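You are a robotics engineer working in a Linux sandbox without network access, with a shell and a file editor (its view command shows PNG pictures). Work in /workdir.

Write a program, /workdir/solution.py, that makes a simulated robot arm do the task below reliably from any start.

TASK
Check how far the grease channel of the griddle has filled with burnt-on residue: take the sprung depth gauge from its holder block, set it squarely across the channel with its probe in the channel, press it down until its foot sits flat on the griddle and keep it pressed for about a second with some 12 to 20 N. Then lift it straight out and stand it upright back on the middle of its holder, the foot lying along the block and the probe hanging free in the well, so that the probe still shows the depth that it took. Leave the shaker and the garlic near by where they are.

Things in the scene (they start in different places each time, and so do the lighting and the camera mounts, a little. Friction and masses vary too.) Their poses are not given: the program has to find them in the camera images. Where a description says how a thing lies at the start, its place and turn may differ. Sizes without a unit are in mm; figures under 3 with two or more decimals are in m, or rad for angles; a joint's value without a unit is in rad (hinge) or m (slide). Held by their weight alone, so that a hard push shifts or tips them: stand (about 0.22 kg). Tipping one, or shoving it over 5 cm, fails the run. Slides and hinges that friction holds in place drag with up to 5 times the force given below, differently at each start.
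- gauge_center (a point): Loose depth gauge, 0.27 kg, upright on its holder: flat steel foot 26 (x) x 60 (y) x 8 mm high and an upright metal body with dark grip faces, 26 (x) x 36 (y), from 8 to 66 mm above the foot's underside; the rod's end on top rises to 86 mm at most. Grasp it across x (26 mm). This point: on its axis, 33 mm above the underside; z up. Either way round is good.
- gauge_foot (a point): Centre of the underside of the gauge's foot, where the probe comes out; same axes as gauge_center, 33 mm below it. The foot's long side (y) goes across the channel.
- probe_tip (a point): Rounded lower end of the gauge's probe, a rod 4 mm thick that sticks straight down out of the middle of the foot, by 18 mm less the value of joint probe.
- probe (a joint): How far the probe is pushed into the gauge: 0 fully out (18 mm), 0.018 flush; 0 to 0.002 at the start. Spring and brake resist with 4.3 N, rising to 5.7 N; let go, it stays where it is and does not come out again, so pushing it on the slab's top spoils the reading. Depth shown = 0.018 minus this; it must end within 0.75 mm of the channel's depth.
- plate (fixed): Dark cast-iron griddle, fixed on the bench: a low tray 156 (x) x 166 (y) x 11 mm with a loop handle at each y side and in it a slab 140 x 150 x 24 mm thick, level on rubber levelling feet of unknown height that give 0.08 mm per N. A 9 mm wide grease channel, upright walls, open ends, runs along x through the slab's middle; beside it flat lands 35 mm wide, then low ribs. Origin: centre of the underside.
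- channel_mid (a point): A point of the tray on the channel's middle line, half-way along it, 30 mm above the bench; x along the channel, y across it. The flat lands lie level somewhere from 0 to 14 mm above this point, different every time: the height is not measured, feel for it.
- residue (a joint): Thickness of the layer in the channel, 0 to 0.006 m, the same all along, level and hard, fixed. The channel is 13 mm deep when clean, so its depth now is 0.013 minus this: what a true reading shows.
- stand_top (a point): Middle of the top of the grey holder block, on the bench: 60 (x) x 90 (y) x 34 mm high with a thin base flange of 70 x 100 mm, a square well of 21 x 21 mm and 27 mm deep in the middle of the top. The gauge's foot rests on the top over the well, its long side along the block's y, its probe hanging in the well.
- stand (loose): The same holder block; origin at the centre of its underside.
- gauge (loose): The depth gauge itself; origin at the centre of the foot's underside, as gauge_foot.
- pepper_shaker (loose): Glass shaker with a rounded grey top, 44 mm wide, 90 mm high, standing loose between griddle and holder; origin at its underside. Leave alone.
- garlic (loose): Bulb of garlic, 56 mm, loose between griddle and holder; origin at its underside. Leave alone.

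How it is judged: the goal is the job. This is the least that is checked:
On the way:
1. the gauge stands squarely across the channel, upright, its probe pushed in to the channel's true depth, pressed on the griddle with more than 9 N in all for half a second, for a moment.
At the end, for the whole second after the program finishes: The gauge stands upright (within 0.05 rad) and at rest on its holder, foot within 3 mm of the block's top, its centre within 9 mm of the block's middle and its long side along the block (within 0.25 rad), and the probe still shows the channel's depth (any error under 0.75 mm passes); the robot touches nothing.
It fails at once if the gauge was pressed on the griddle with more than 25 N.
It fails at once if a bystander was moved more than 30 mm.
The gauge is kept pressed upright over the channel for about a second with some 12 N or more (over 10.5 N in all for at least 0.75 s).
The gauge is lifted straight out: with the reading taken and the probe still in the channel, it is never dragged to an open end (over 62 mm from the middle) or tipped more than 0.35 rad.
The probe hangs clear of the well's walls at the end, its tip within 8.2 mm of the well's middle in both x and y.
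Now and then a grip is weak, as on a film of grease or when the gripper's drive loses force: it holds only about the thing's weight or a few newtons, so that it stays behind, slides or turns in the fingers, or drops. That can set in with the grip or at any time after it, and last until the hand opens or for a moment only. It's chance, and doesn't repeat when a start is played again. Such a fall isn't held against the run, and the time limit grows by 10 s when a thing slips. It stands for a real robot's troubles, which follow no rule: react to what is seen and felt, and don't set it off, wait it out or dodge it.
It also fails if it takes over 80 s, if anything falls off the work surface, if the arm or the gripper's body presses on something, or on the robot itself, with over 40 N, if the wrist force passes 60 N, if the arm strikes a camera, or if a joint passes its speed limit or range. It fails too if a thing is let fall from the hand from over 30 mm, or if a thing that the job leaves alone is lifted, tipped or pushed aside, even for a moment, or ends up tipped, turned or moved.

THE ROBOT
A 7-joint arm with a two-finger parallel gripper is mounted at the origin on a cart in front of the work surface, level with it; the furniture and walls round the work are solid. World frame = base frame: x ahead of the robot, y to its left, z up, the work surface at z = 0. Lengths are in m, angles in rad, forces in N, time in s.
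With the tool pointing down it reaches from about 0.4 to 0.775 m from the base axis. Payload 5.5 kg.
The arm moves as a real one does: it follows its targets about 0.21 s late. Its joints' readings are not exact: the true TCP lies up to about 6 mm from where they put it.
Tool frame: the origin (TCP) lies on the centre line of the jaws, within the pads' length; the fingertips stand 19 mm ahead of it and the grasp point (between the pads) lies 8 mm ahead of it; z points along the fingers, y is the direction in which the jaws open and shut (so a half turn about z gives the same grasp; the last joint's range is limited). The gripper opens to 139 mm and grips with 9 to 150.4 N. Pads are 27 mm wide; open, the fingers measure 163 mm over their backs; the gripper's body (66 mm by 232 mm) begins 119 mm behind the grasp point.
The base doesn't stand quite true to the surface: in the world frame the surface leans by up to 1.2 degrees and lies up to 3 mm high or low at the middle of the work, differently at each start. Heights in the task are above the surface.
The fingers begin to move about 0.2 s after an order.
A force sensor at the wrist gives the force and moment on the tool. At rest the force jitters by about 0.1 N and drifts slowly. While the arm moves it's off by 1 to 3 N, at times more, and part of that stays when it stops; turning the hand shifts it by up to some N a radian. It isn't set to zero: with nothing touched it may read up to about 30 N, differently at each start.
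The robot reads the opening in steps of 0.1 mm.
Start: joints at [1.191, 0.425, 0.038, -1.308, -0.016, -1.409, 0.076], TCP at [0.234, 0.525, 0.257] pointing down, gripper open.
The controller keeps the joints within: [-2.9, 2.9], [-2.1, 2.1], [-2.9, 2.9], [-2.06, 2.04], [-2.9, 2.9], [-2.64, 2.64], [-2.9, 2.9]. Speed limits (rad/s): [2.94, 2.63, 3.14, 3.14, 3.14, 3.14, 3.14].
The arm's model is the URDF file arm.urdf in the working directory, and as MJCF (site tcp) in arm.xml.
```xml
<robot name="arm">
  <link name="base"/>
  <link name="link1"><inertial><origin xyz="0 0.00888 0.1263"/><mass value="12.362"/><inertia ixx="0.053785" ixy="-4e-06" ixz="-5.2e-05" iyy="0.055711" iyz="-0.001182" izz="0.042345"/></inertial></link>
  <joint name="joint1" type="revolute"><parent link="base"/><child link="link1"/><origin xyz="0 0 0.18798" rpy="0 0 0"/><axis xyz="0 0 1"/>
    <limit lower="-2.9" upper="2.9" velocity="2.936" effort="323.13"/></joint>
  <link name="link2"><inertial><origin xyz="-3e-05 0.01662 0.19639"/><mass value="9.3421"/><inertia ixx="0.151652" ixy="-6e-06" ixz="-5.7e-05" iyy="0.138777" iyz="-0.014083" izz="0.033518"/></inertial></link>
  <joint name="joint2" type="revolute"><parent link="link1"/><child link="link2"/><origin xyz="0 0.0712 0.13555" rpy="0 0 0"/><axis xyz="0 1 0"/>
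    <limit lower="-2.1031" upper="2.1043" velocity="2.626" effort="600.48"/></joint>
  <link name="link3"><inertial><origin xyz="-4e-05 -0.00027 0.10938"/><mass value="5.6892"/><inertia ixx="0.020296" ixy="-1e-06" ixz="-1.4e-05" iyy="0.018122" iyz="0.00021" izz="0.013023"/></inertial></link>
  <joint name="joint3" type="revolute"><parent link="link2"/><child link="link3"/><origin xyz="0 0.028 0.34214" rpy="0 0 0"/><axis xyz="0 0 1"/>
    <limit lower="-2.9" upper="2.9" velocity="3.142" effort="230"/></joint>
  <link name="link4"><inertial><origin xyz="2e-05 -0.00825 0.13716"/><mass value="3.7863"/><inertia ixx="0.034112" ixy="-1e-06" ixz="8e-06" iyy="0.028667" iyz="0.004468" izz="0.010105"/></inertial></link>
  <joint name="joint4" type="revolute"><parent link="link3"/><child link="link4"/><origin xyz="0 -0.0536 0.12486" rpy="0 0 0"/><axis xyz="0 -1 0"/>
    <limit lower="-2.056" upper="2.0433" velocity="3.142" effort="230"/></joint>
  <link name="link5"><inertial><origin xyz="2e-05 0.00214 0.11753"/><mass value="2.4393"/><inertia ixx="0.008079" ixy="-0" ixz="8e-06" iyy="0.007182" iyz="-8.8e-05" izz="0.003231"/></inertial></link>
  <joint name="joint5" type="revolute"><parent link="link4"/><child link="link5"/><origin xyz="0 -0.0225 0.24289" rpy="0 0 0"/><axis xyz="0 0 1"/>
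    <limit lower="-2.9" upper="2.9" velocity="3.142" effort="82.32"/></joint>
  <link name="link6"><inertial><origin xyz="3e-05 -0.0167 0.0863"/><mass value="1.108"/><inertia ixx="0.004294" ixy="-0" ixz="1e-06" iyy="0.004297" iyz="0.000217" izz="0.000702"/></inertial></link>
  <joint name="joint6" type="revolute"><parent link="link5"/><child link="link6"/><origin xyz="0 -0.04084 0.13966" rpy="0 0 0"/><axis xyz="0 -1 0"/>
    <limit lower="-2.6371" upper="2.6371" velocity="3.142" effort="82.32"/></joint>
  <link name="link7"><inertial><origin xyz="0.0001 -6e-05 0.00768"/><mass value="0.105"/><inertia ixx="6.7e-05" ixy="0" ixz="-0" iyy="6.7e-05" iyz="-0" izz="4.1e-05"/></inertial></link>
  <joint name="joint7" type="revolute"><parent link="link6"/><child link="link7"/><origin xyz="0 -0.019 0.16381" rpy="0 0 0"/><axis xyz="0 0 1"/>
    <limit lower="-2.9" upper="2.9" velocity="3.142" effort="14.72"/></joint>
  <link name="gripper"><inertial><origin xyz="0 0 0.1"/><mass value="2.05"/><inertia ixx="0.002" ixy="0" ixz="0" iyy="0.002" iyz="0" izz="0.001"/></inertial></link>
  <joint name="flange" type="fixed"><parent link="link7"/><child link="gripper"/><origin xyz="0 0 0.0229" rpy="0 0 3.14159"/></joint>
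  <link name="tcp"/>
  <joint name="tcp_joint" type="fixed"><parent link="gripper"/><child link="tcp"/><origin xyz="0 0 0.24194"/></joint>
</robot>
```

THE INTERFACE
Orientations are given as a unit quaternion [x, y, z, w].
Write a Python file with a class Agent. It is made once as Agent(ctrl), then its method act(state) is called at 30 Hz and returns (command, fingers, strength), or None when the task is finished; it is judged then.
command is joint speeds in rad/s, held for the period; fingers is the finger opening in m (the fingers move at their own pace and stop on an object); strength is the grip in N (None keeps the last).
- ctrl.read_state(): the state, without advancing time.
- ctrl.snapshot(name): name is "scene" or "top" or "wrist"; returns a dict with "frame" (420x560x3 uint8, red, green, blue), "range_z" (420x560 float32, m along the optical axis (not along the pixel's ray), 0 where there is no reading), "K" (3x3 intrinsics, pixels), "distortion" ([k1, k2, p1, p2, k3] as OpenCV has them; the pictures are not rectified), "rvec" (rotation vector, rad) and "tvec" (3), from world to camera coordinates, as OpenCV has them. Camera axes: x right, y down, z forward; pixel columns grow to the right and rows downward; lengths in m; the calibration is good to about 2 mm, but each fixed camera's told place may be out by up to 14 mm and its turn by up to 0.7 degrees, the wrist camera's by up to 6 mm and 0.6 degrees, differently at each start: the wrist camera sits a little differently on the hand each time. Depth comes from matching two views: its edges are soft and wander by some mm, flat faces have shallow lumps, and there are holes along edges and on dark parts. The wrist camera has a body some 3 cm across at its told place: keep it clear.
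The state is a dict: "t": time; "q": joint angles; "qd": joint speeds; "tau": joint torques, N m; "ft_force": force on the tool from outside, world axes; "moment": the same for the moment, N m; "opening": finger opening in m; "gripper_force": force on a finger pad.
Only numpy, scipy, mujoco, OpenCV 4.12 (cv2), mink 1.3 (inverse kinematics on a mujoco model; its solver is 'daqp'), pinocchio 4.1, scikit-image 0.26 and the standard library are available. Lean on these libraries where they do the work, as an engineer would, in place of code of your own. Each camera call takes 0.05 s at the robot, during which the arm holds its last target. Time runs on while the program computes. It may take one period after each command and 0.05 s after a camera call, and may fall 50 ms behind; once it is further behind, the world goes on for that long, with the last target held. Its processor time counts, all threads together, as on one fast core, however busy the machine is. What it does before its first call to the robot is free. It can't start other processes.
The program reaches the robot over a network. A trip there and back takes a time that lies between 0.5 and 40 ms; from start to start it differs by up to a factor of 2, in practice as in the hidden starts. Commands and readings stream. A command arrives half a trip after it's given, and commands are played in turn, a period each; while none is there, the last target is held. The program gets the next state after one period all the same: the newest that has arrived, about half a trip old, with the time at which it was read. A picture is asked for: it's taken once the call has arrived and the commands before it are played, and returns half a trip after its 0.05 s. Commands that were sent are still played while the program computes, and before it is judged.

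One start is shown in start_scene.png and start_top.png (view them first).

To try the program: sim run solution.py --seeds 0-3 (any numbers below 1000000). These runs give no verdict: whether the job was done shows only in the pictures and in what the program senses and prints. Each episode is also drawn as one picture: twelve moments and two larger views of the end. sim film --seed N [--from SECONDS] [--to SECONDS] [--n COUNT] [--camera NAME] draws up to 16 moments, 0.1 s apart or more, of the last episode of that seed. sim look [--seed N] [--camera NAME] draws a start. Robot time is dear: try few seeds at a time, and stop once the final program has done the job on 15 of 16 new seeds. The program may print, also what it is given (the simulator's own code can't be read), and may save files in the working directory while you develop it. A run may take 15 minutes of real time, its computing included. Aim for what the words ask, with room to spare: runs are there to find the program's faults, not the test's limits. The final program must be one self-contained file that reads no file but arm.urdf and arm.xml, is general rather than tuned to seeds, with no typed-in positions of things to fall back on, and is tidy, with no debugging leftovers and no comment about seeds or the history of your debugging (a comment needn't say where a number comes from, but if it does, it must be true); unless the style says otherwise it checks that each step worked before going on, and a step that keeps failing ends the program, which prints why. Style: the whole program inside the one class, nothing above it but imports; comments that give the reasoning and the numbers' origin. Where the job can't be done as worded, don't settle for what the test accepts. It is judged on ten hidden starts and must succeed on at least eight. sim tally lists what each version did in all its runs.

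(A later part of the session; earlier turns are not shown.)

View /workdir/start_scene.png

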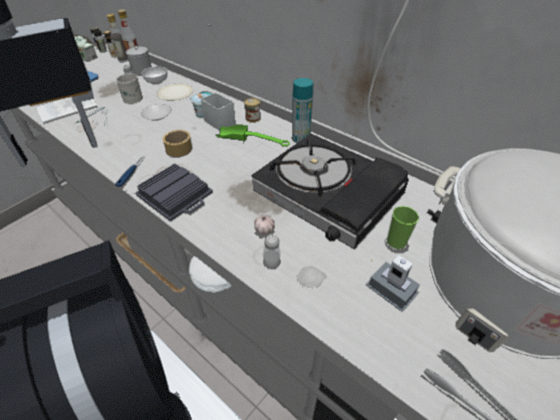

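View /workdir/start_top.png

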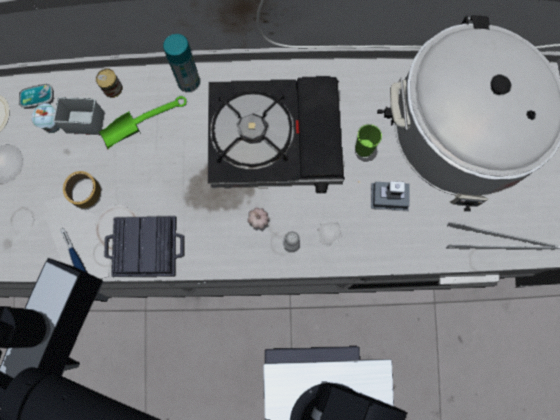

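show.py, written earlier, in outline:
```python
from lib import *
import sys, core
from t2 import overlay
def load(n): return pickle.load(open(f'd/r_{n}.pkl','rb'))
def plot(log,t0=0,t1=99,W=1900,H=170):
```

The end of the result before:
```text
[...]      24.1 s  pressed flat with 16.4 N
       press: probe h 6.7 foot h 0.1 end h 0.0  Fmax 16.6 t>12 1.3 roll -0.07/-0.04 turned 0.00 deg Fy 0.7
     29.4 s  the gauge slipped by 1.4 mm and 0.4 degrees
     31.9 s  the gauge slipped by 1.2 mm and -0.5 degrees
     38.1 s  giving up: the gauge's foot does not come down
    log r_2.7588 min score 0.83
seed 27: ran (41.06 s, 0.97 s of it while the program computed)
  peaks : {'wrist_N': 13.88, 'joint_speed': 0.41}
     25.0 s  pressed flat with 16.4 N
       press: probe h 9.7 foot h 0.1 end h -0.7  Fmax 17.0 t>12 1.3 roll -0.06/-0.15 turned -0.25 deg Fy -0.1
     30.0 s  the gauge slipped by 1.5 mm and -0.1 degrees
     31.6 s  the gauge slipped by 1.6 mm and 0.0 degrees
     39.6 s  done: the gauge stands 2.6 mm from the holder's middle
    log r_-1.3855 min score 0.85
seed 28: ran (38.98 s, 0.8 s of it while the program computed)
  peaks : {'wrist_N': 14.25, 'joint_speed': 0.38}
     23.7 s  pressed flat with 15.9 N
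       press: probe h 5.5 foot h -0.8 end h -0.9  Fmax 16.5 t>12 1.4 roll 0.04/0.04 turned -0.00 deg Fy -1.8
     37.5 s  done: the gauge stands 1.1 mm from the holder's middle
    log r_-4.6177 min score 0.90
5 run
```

```bash
cd /workdir; python show.py -0.7338 17 28; cp m.png m1.png; python show.py 2.7588 5 39; cp m.png m2.png; python - <<'E'
from show import *
for n,t0,t1 in (('-0.7338',22.5,24.6),('0.6329',23,25)):
  log,V=load(n); z=[l for l in log if l[0]['t']>t0-5][0]
  for s,g,T,f in log:
    if t0<s['t']<t1: print('%.2f'%s['t'],'%.2f %.2f'%(g[2,3]*1e3,T[2,3]*1e3),s['ft_force'].round(1),s['moment'].round(2))
E
```

View /workdir/m1.png

View /workdir/m2.png

```text
22.53 83.42 84.02 [-0.1 -2.5  5.3] [-0.13 -0.16  0.03]
22.57 83.37 83.97 [-0.  -2.5  5.5] [-0.14 -0.17  0.01]
22.60 83.32 83.92 [-0.1 -2.3  5.1] [-0.15 -0.17  0.04]
22.63 83.27 83.87 [ 0.  -2.3  5.1] [-0.13 -0.17  0.01]
22.67 83.22 83.81 [ 0.1 -2.4  5.1] [-0.15 -0.16 -0.  ]
22.70 83.17 83.76 [ 0.  -2.3  5.2] [-0.15 -0.15  0.03]
22.73 83.12 83.71 [ 0.1 -2.3  5.2] [-0.15 -0.16  0.02]
22.77 83.07 83.66 [-0.  -2.5  5. ] [-0.15 -0.17  0.04]
22.80 83.02 83.61 [-0.1 -2.6  5.2] [-0.14 -0.18  0.01]
22.83 82.97 83.56 [-0.1 -2.4  5. ] [-0.14 -0.19  0.02]
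22.87 82.92 83.51 [-0.1 -2.5  5.3] [-0.13 -0.18  0.02]
22.90 82.87 83.46 [ 0.1 -2.5  5.3] [-0.14 -0.16  0.  ]
22.93 82.82 83.40 [-0.1 -2.7  5.1] [-0.13 -0.18  0.02]
22.97 82.77 83.36 [-0.1 -2.6  5.2] [-0.16 -0.18  0.01]
23.00 82.72 83.31 [-0.1 -2.3  5.4] [-0.13 -0.16  0.01]
23.03 82.67 83.26 [-0.2 -2.3  5.2] [-0.16 -0.19  0.02]
23.07 82.62 83.21 [ 0.2 -2.3  5.3] [-0.14 -0.2   0.01]
23.10 82.57 83.16 [ 0.1 -2.5  5.2] [-0.14 -0.18  0.01]
23.13 82.52 83.11 [ 0.2 -2.5  5.4] [-0.14 -0.19  0.02]
23.17 82.47 83.06 [ 0.1 -2.5  5.3] [-0.16 -0.17  0.01]
23.20 82.42 83.01 [ 0.1 -2.5  5.2] [-0.16 -0.18  0.03]
23.23 82.37 82.95 [ 0.3 -2.4  5.3] [-0.15 -0.18  0.04]
23.27 82.32 82.91 [-0.2 -2.2  5.2] [-0.06 -0.1   0.01]
23.30 82.27 82.85 [-0.  -2.2  5.4] [-0.07 -0.08  0.01]
23.33 82.22 82.81 [-0.2 -2.3  5.4] [-0.08 -0.12  0.01]
23.37 82.17 82.76 [-0.1 -2.4  5.3] [-0.11 -0.16  0.01]
23.40 82.12 82.71 [-0.2 -2.4  5.3] [-0.11 -0.15  0.01]
23.43 82.07 82.66 [-0.  -2.4  5.6] [-0.1  -0.16  0.02]
23.47 82.02 82.61 [-0.2 -2.4  5.7] [-0.16 -0.15  0.01]
23.50 81.97 82.58 [-0.2 -2.6  6.5] [-0.23 -0.16  0.01]
23.53 81.92 82.56 [-0.6 -2.3  7.1] [-0.21 -0.06 -0.01]
23.57 81.88 82.53 [-0.8 -2.3  7.8] [-0.24 -0.02 -0.01]
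23.60 81.84 82.52 [-1.  -2.1  9. ] [-0.32  0.04 -0.03]
23.63 81.80 82.51 [-1.2 -2.2  9.8] [-0.33  0.11 -0.04]
23.67 81.77 82.51 [-1.4 -2.2 10.4] [-0.36  0.18 -0.04]
23.70 81.74 82.51 [-1.4 -2.1 10.7] [-0.4   0.22 -0.05]
23.73 81.71 82.50 [-1.6 -2.3 11.3] [-0.44  0.26 -0.06]
23.77 81.69 82.50 [-1.7 -2.1 12.2] [-0.44  0.32 -0.07]
23.80 81.67 82.49 [-1.9 -1.9 13.2] [-0.44  0.38 -0.08]
23.83 81.66 82.47 [-2.2 -1.8 14.2] [-0.42  0.44 -0.1 ]
23.87 81.65 82.48 [-2.3 -1.6 15.1] [-0.46  0.47 -0.11]
23.90 81.65 82.47 [-2.3 -1.6 15.9] [-0.52  0.5  -0.1 ]
23.93 81.65 82.45 [-2.4 -1.7 16.9] [-0.56  0.53 -0.1 ]
23.97 81.65 82.45 [-2.7 -1.7 17.8] [-0.63  0.59 -0.13]
24.00 81.67 82.45 [-3.  -1.7 18.7] [-0.68  0.65 -0.13]
24.03 81.68 82.44 [-3.1 -1.7 19.9] [-0.72  0.7  -0.15]
24.07 81.71 82.43 [-3.3 -1.7 21. ] [-0.76  0.79 -0.14]
24.10 81.74 82.42 [-3.8 -1.5 22.4] [-0.83  0.85 -0.19]
24.13 81.77 82.41 [-3.9 -1.7 23.2] [-0.9   0.91 -0.17]
24.17 81.81 82.40 [-4.3 -2.  24.2] [-1.01  1.05 -0.2 ]
24.20 81.86 82.40 [-4.5 -2.4 24.1] [-1.18  1.16 -0.24]
24.23 81.90 82.41 [-4.4 -2.5 23.3] [-1.08  1.05 -0.22]
24.27 81.93 82.41 [-4.  -2.3 22.9] [-1.08  1.03 -0.2 ]
24.30 81.97 82.41 [-3.9 -2.3 22.5] [-1.05  1.02 -0.21]
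24.33 82.00 82.41 [-3.9 -2.4 22.1] [-1.    0.99 -0.2 ]
24.37 82.03 82.41 [-4.  -2.5 21.4] [-0.98  0.94 -0.2 ]
24.40 82.06 82.41 [-3.9 -2.5 21.4] [-0.95  0.93 -0.19]
24.43 82.09 82.41 [-3.9 -2.4 20.9] [-0.93  0.9  -0.2 ]
24.47 82.11 82.42 [-3.7 -2.4 20.3] [-0.9   0.86 -0.2 ]
24.50 82.13 82.41 [-3.5 -2.4 20.1] [-0.86  0.84 -0.18]
24.53 82.15 82.41 [-3.5 -2.3 19.5] [-0.84  0.82 -0.18]
24.57 82.17 82.41 [-3.2 -2.3 19.2] [-0.81  0.76 -0.17]
23.02 70.82 71.84 [ 0.8 -4.4  2.8] [ 0.55 -0.06 -0.07]
23.06 70.77 71.79 [ 0.4 -4.2  2.6] [ 0.53 -0.06 -0.08]
23.09 70.72 71.73 [ 0.7 -4.3  2.6] [ 0.55 -0.05 -0.05]
23.12 70.67 71.68 [ 0.6 -4.4  2.4] [ 0.55 -0.05 -0.09]
23.16 70.62 71.64 [ 0.7 -4.6  2.6] [ 0.54 -0.05 -0.07]
23.19 70.57 71.59 [ 0.6 -4.5  2.4] [ 0.56 -0.05 -0.07]
23.23 70.52 71.54 [ 0.4 -4.8  2.5] [ 0.55 -0.06 -0.07]
23.26 70.47 71.49 [ 0.6 -4.5  2.5] [ 0.55 -0.04 -0.08]
23.29 70.42 71.43 [ 0.7 -4.4  2.7] [ 0.56 -0.06 -0.07]
23.32 70.37 71.39 [ 0.7 -4.4  2.7] [ 0.54 -0.05 -0.08]
23.36 70.32 71.33 [ 0.6 -4.6  2.6] [ 0.56 -0.05 -0.08]
23.39 70.27 71.28 [ 0.5 -4.6  2.9] [ 0.56 -0.04 -0.08]
23.43 70.22 71.23 [ 0.6 -4.4  3. ] [ 0.56 -0.06 -0.07]
23.46 70.17 71.18 [ 0.7 -4.2  3. ] [ 0.56 -0.06 -0.09]
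23.49 70.12 71.12 [ 0.8 -4.4  3.1] [ 0.57 -0.06 -0.08]
23.52 70.07 71.07 [ 0.7 -4.3  3. ] [ 0.56 -0.05 -0.08]
23.56 70.02 71.02 [ 0.6 -4.4  3.2] [ 0.57 -0.06 -0.09]
23.59 69.97 70.98 [ 0.6 -4.4  3.3] [ 0.56 -0.08 -0.07]
23.62 69.92 70.93 [ 0.5 -4.3  3.7] [ 0.56 -0.05 -0.07]
23.66 69.87 70.91 [ 0.4 -3.7  4.8] [ 0.52  0.01 -0.11]
23.69 69.82 70.90 [ 0.2 -3.8  5.1] [ 0.49  0.05 -0.12]
23.73 69.78 70.90 [ 0.3 -3.9  5.4] [ 0.4   0.04 -0.11]
23.76 69.74 70.89 [ 0.5 -4.3  6.1] [ 0.25 -0.03 -0.08]
23.79 69.70 70.88 [ 0.5 -4.5  6.7] [ 0.13 -0.06 -0.06]
23.82 69.66 70.87 [ 0.5 -4.3  7.4] [ 0.07 -0.05 -0.05]
23.86 69.63 70.87 [ 0.5 -4.2  7.9] [ 0.03 -0.03 -0.06]
23.89 69.60 70.86 [ 0.5 -4.4  8.2] [ 0.   -0.01 -0.07]
23.93 69.57 70.86 [ 0.4 -4.4  8. ] [-0.04 -0.03 -0.05]
23.96 69.54 70.85 [ 0.6 -4.7  8.1] [-0.07 -0.05 -0.05]
23.99 69.52 70.84 [ 0.7 -3.9 10.5] [-0.11 -0.07 -0.05]
24.02 69.51 70.81 [ 0.9 -3.  13.3] [-0.17 -0.12 -0.04]
24.06 69.52 70.78 [ 0.7 -2.4 15.8] [-0.19  0.03 -0.06]
24.09 69.53 70.77 [-0.  -3.4 16.3] [-0.49  0.26 -0.15]
24.12 69.55 70.75 [-1.5 -4.3 17.6] [-0.91  0.7  -0.3 ]
24.16 69.57 70.75 [-1.4 -4.  17.6] [-0.82  0.66 -0.29]
24.19 69.59 70.74 [-1.5 -4.3 16.5] [-0.82  0.65 -0.26]
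24.23 69.60 70.74 [-1.4 -4.3 16.5] [-0.79  0.62 -0.27]
24.26 69.62 70.72 [-1.3 -4.3 16.4] [-0.76  0.61 -0.28]
24.29 69.63 70.72 [-1.6 -4.3 16.6] [-0.75  0.6  -0.27]
24.32 69.65 70.70 [-1.6 -4.5 16.3] [-0.76  0.59 -0.27]
24.36 69.66 70.69 [-1.6 -4.1 16.3] [-0.74  0.59 -0.26]
24.39 69.67 70.66 [-1.7 -4.5 16.3] [-0.75  0.58 -0.26]
24.43 69.69 70.65 [-1.5 -4.2 16.3] [-0.76  0.56 -0.27]
24.46 69.70 70.64 [-1.4 -4.3 16.2] [-0.75  0.54 -0.27]
24.49 69.71 70.62 [-1.3 -4.6 16.3] [-0.76  0.56 -0.23]
24.52 69.73 70.61 [-1.1 -4.5 15.8] [-0.76  0.53 -0.25]
24.56 69.74 70.61 [-1.2 -4.5 15.8] [-0.74  0.51 -0.25]
24.59 69.75 70.60 [-0.9 -4.6 15.5] [-0.72  0.51 -0.25]
24.62 69.76 70.59 [-0.9 -4.7 15.2] [-0.71  0.51 -0.24]
24.66 69.76 70.59 [-1.  -4.9 14.9] [-0.69  0.49 -0.25]
24.69 69.77 70.59 [-0.9 -5.  14.7] [-0.67  0.49 -0.24]
24.73 69.78 70.59 [-1.  -5.1 14.6] [-0.65  0.46 -0.23]
24.76 69.78 70.58 [-0.9 -5.3 14.6] [-0.63  0.47 -0.24]
24.79 69.79 70.58 [-0.9 -5.1 14.9] [-0.62  0.47 -0.24]
24.82 69.79 70.58 [-1.  -5.3 14.9] [-0.61  0.48 -0.21]
24.86 69.80 70.59 [-1.1 -5.4 14.9] [-0.59  0.47 -0.21]
24.89 69.81 70.58 [-1.  -5.5 15. ] [-0.61  0.47 -0.19]
24.93 69.82 70.58 [-1.1 -5.7 15.2] [-0.61  0.47 -0.2 ]
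24.96 69.83 70.58 [-1.1 -5.5 15.3] [-0.59  0.48 -0.19]
24.99 69.83 70.58 [-1.2 -5.4 15.2] [-0.59  0.47 -0.2 ]
```

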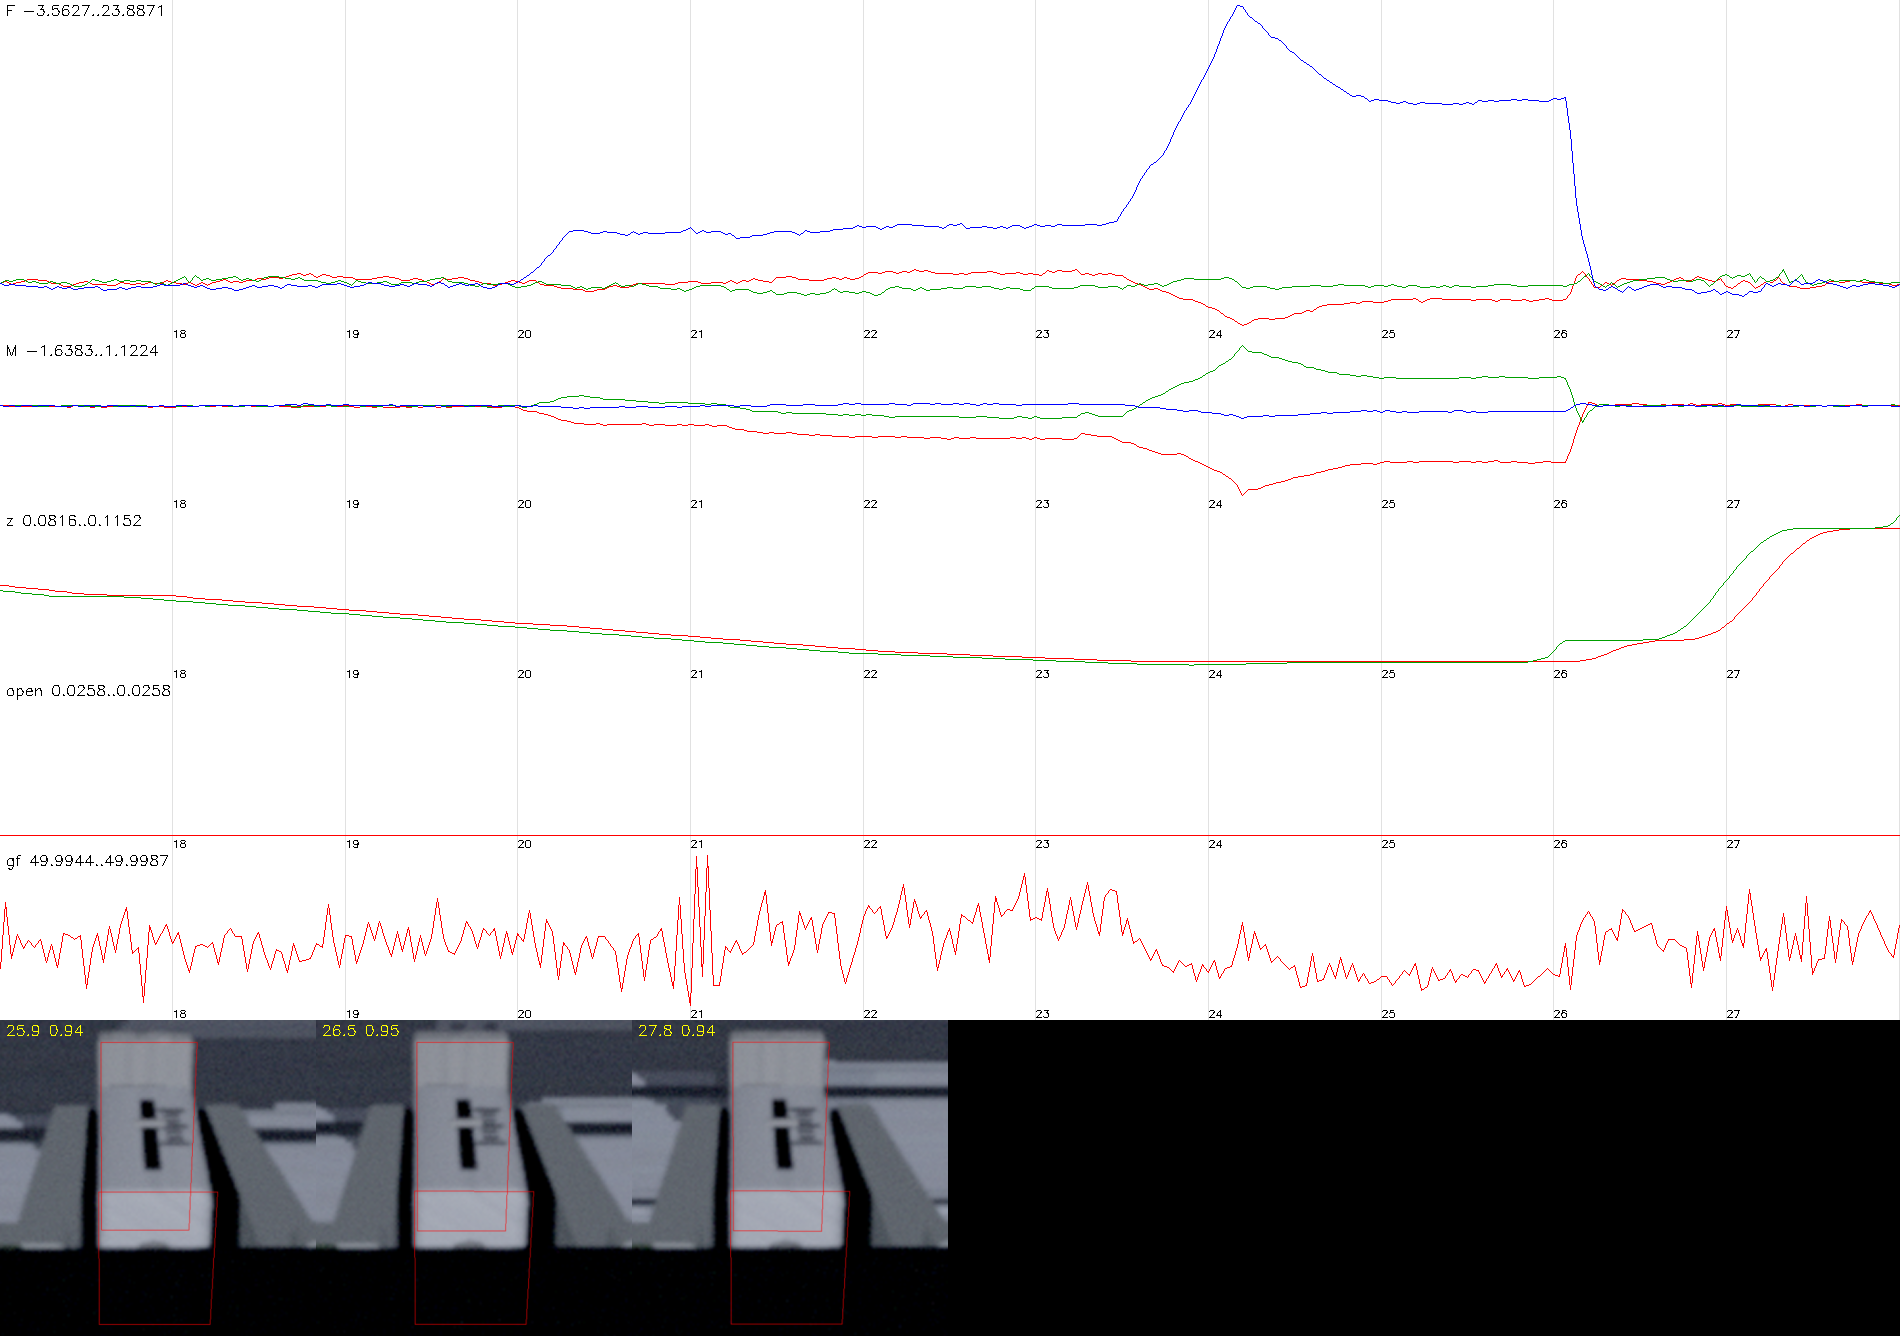

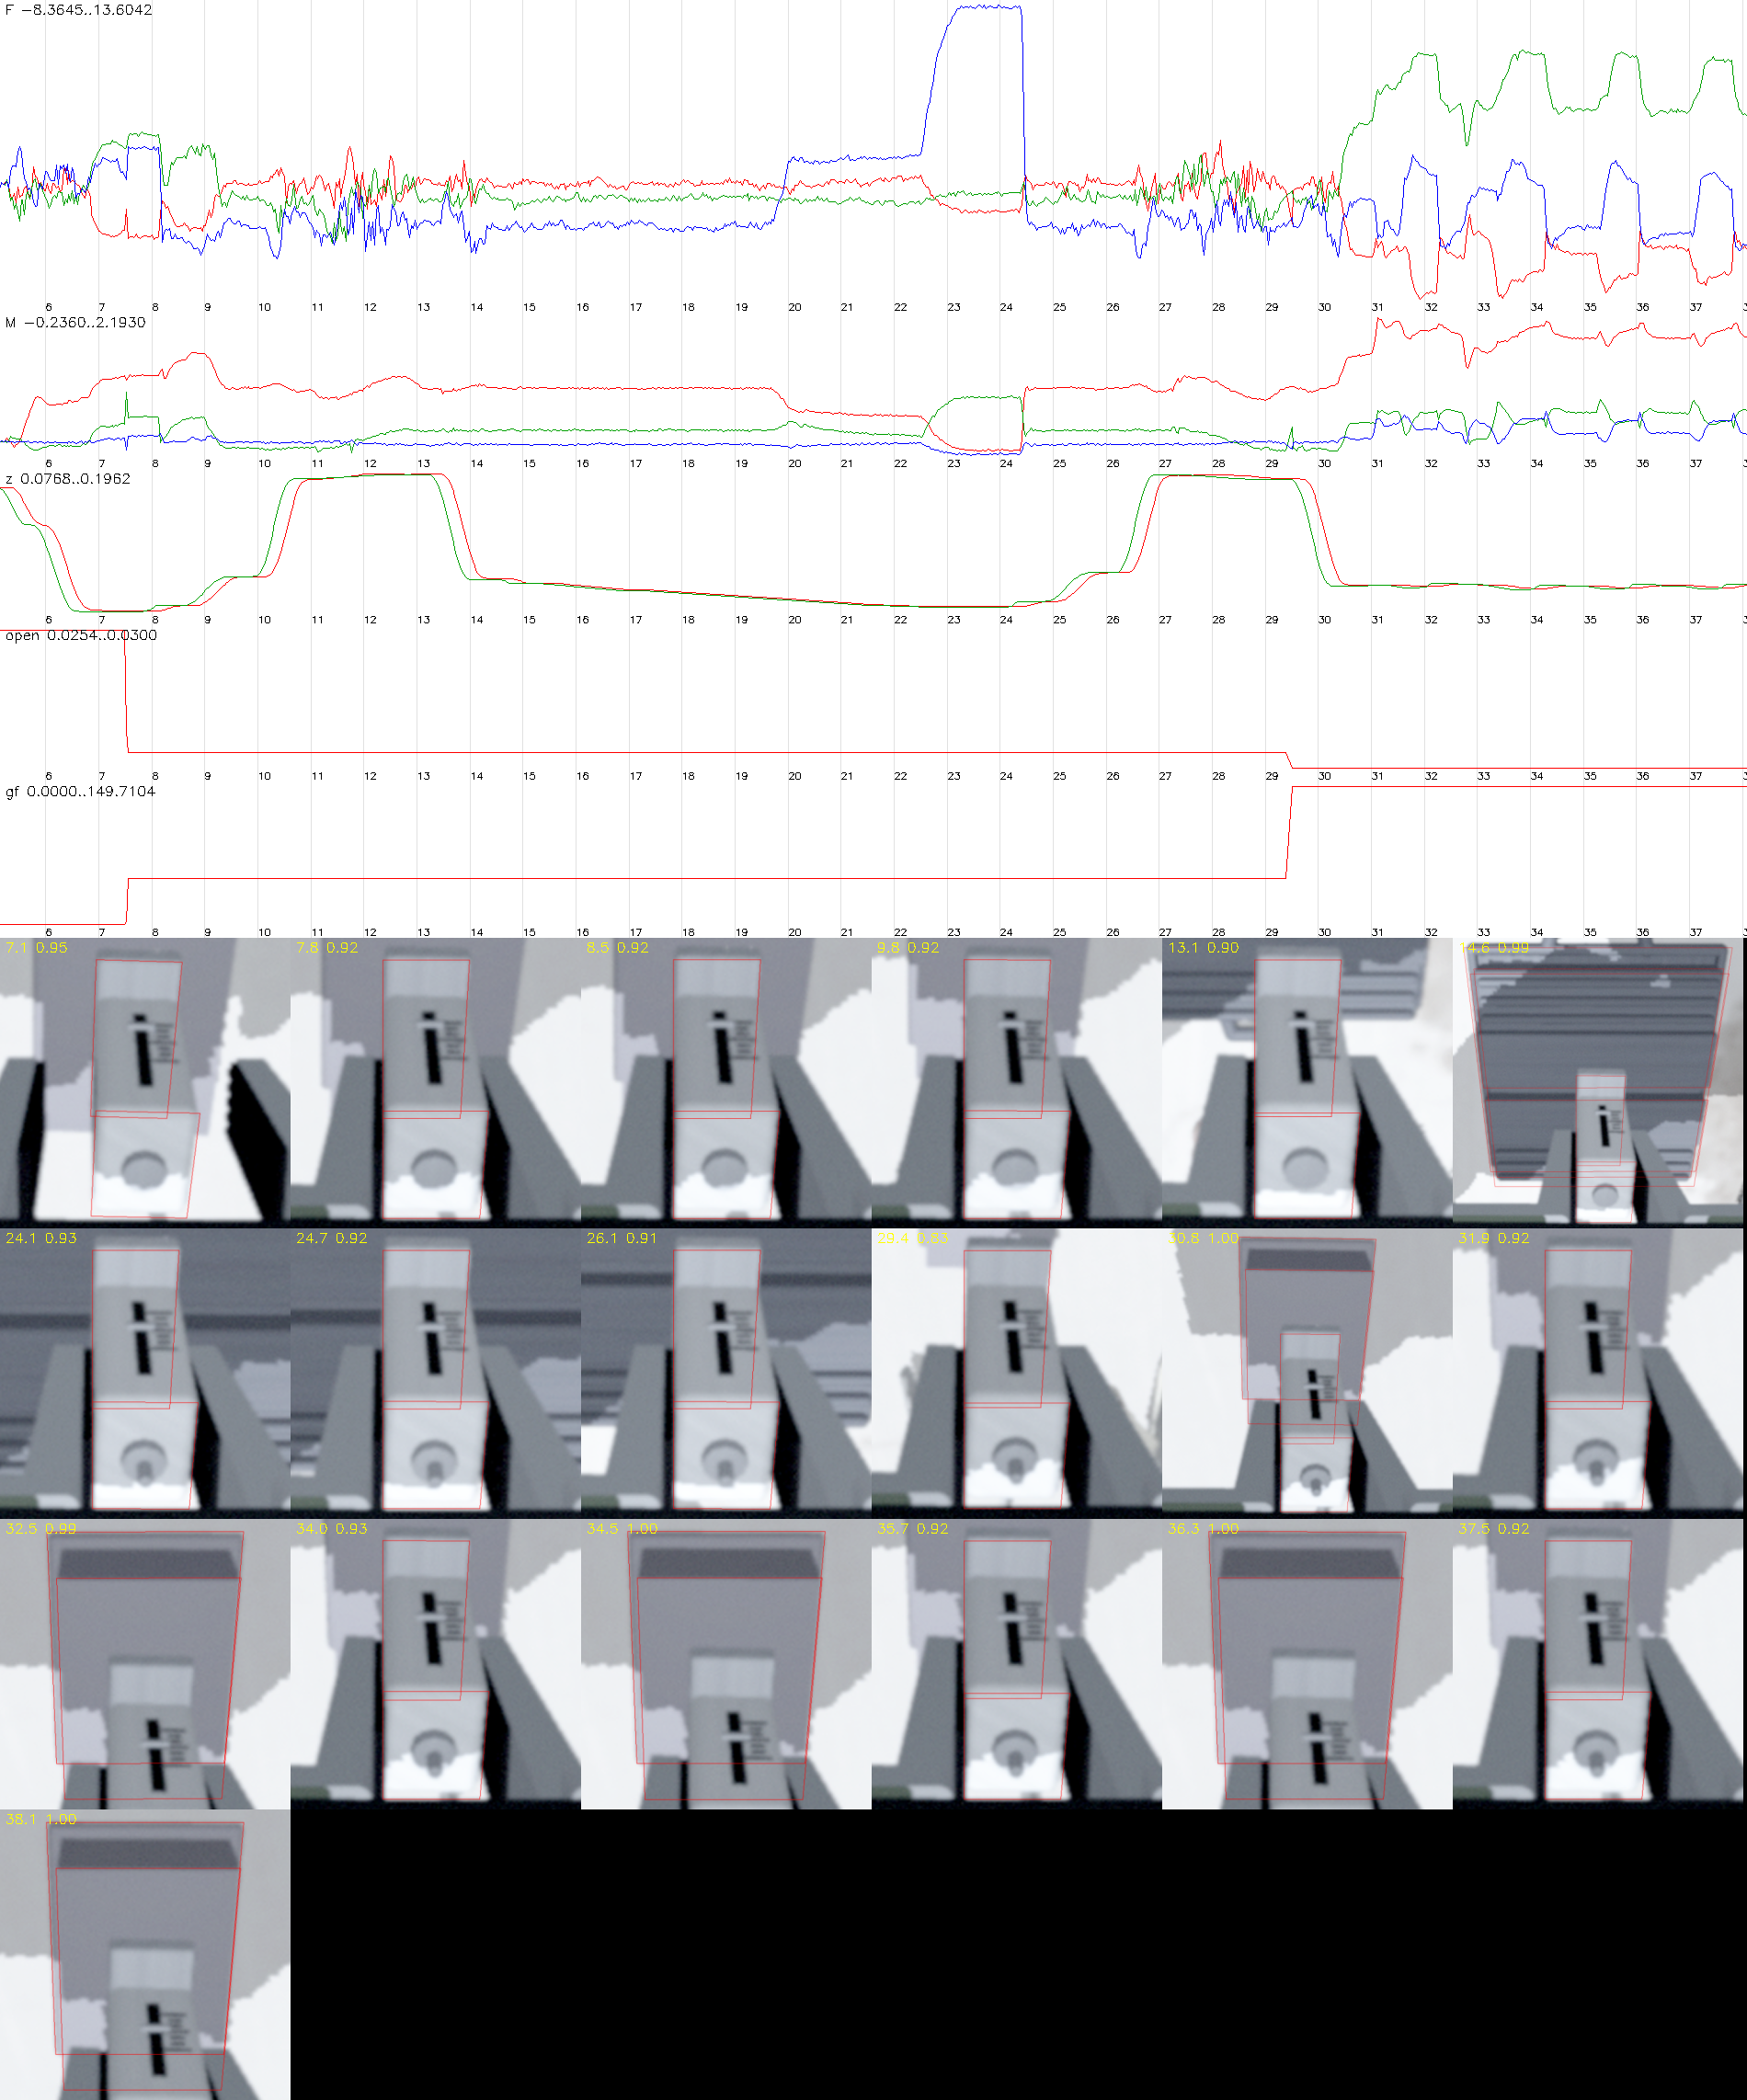

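```bash
cd /workdir; python - <<'E'
from show import *
ims=[]
for n in ('2.6826','0.6506','-0.2030','2.3001','-0.7338','0.6329','2.7588','-1.3855','-4.6177'):
  log,V=load(n); F=np.array([l[0]['ft_force'][2] for l in log]); y=np.array([l[2][1,3] for l in log]); z=np.array([l[2][2,3] for l in log]); g=np.array([l[1][2,3] for l in log]); t=np.array([l[0]['t'] for l in log])
  i=np.argmin(z+(y<.2)); k=np.where((y>.2)&(z<z[i]+.013)&(t>10))[0]; F0=F[k[:5]].mean()
  im=np.full((400,620,3),255,np.uint8)
  for m in range(13): cv2.line(im,(80+m*40,0),(80+m*40,400),(220,)*3)
  for m in range(6): cv2.line(im,(0,380-m*70),(620,380-m*70),(220,)*3)
  for zz,c in ((g,(0,160,0)),(z,(0,0,255))): cv2.polylines(im,[np.c_[80+(zz[k]-z[i])*4e4,380-14*(F[k]-F0)].astype(np.int32)],False,c)
  cv2.putText(im,n+' '+str(log[i][2][:3,3].round(3)),(300,20),0,.5,(0,0,0)); ims.append(im)
cv2.imwrite('m.png',np.vstack([np.hstack(ims[i:i+3]) for i in (0,3,6)]))
E
sim film --seed 26 --from 7.5 --to 36 --n 4 --camera scene;  sim film --seed 26 --from 7.5 --to 36 --n 4 --camera top
```

View /workdir/m.png

```text
picture: /workdir/pics/part_0_26.png
picture: /workdir/pics/part_1_26.png
```

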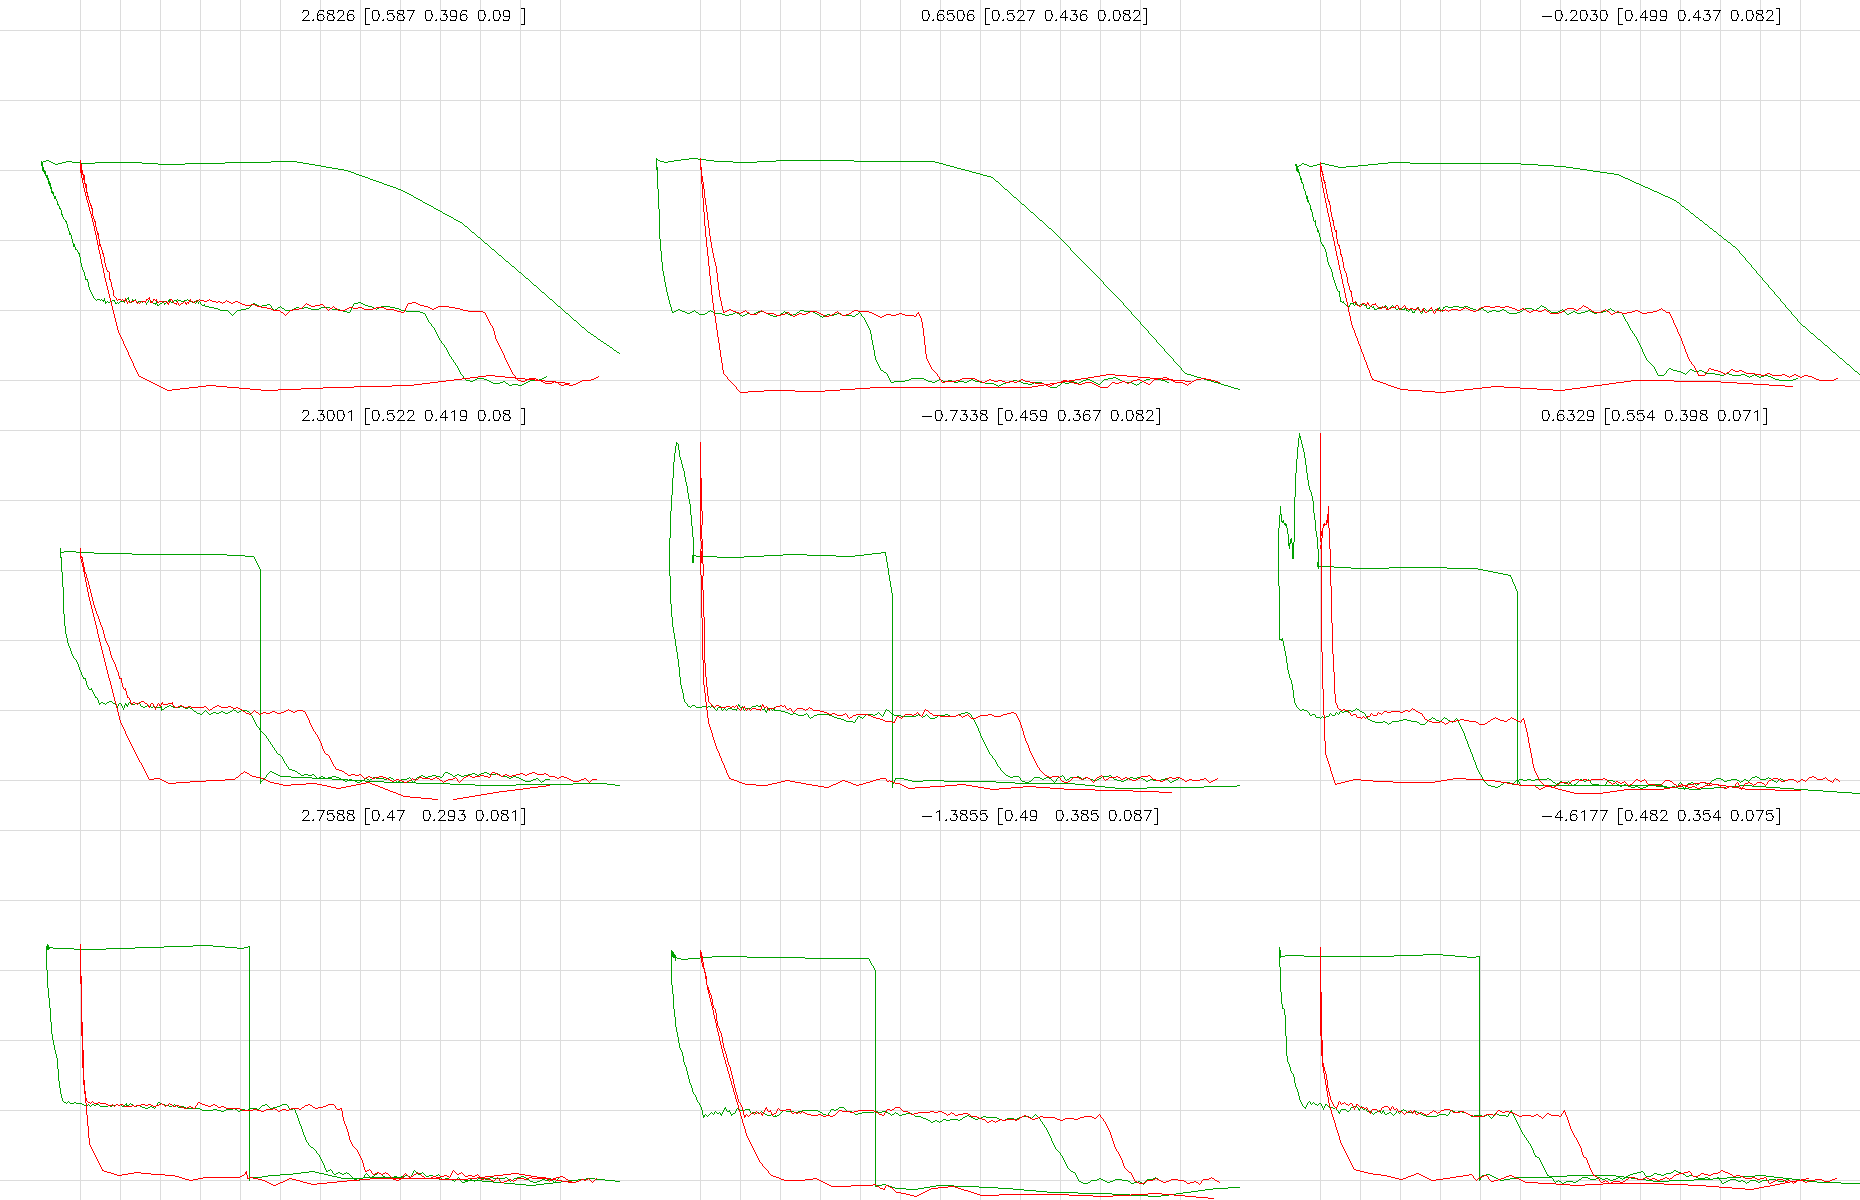

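View /workdir/pics/part_0_26.png

View /workdir/pics/part_1_26.png

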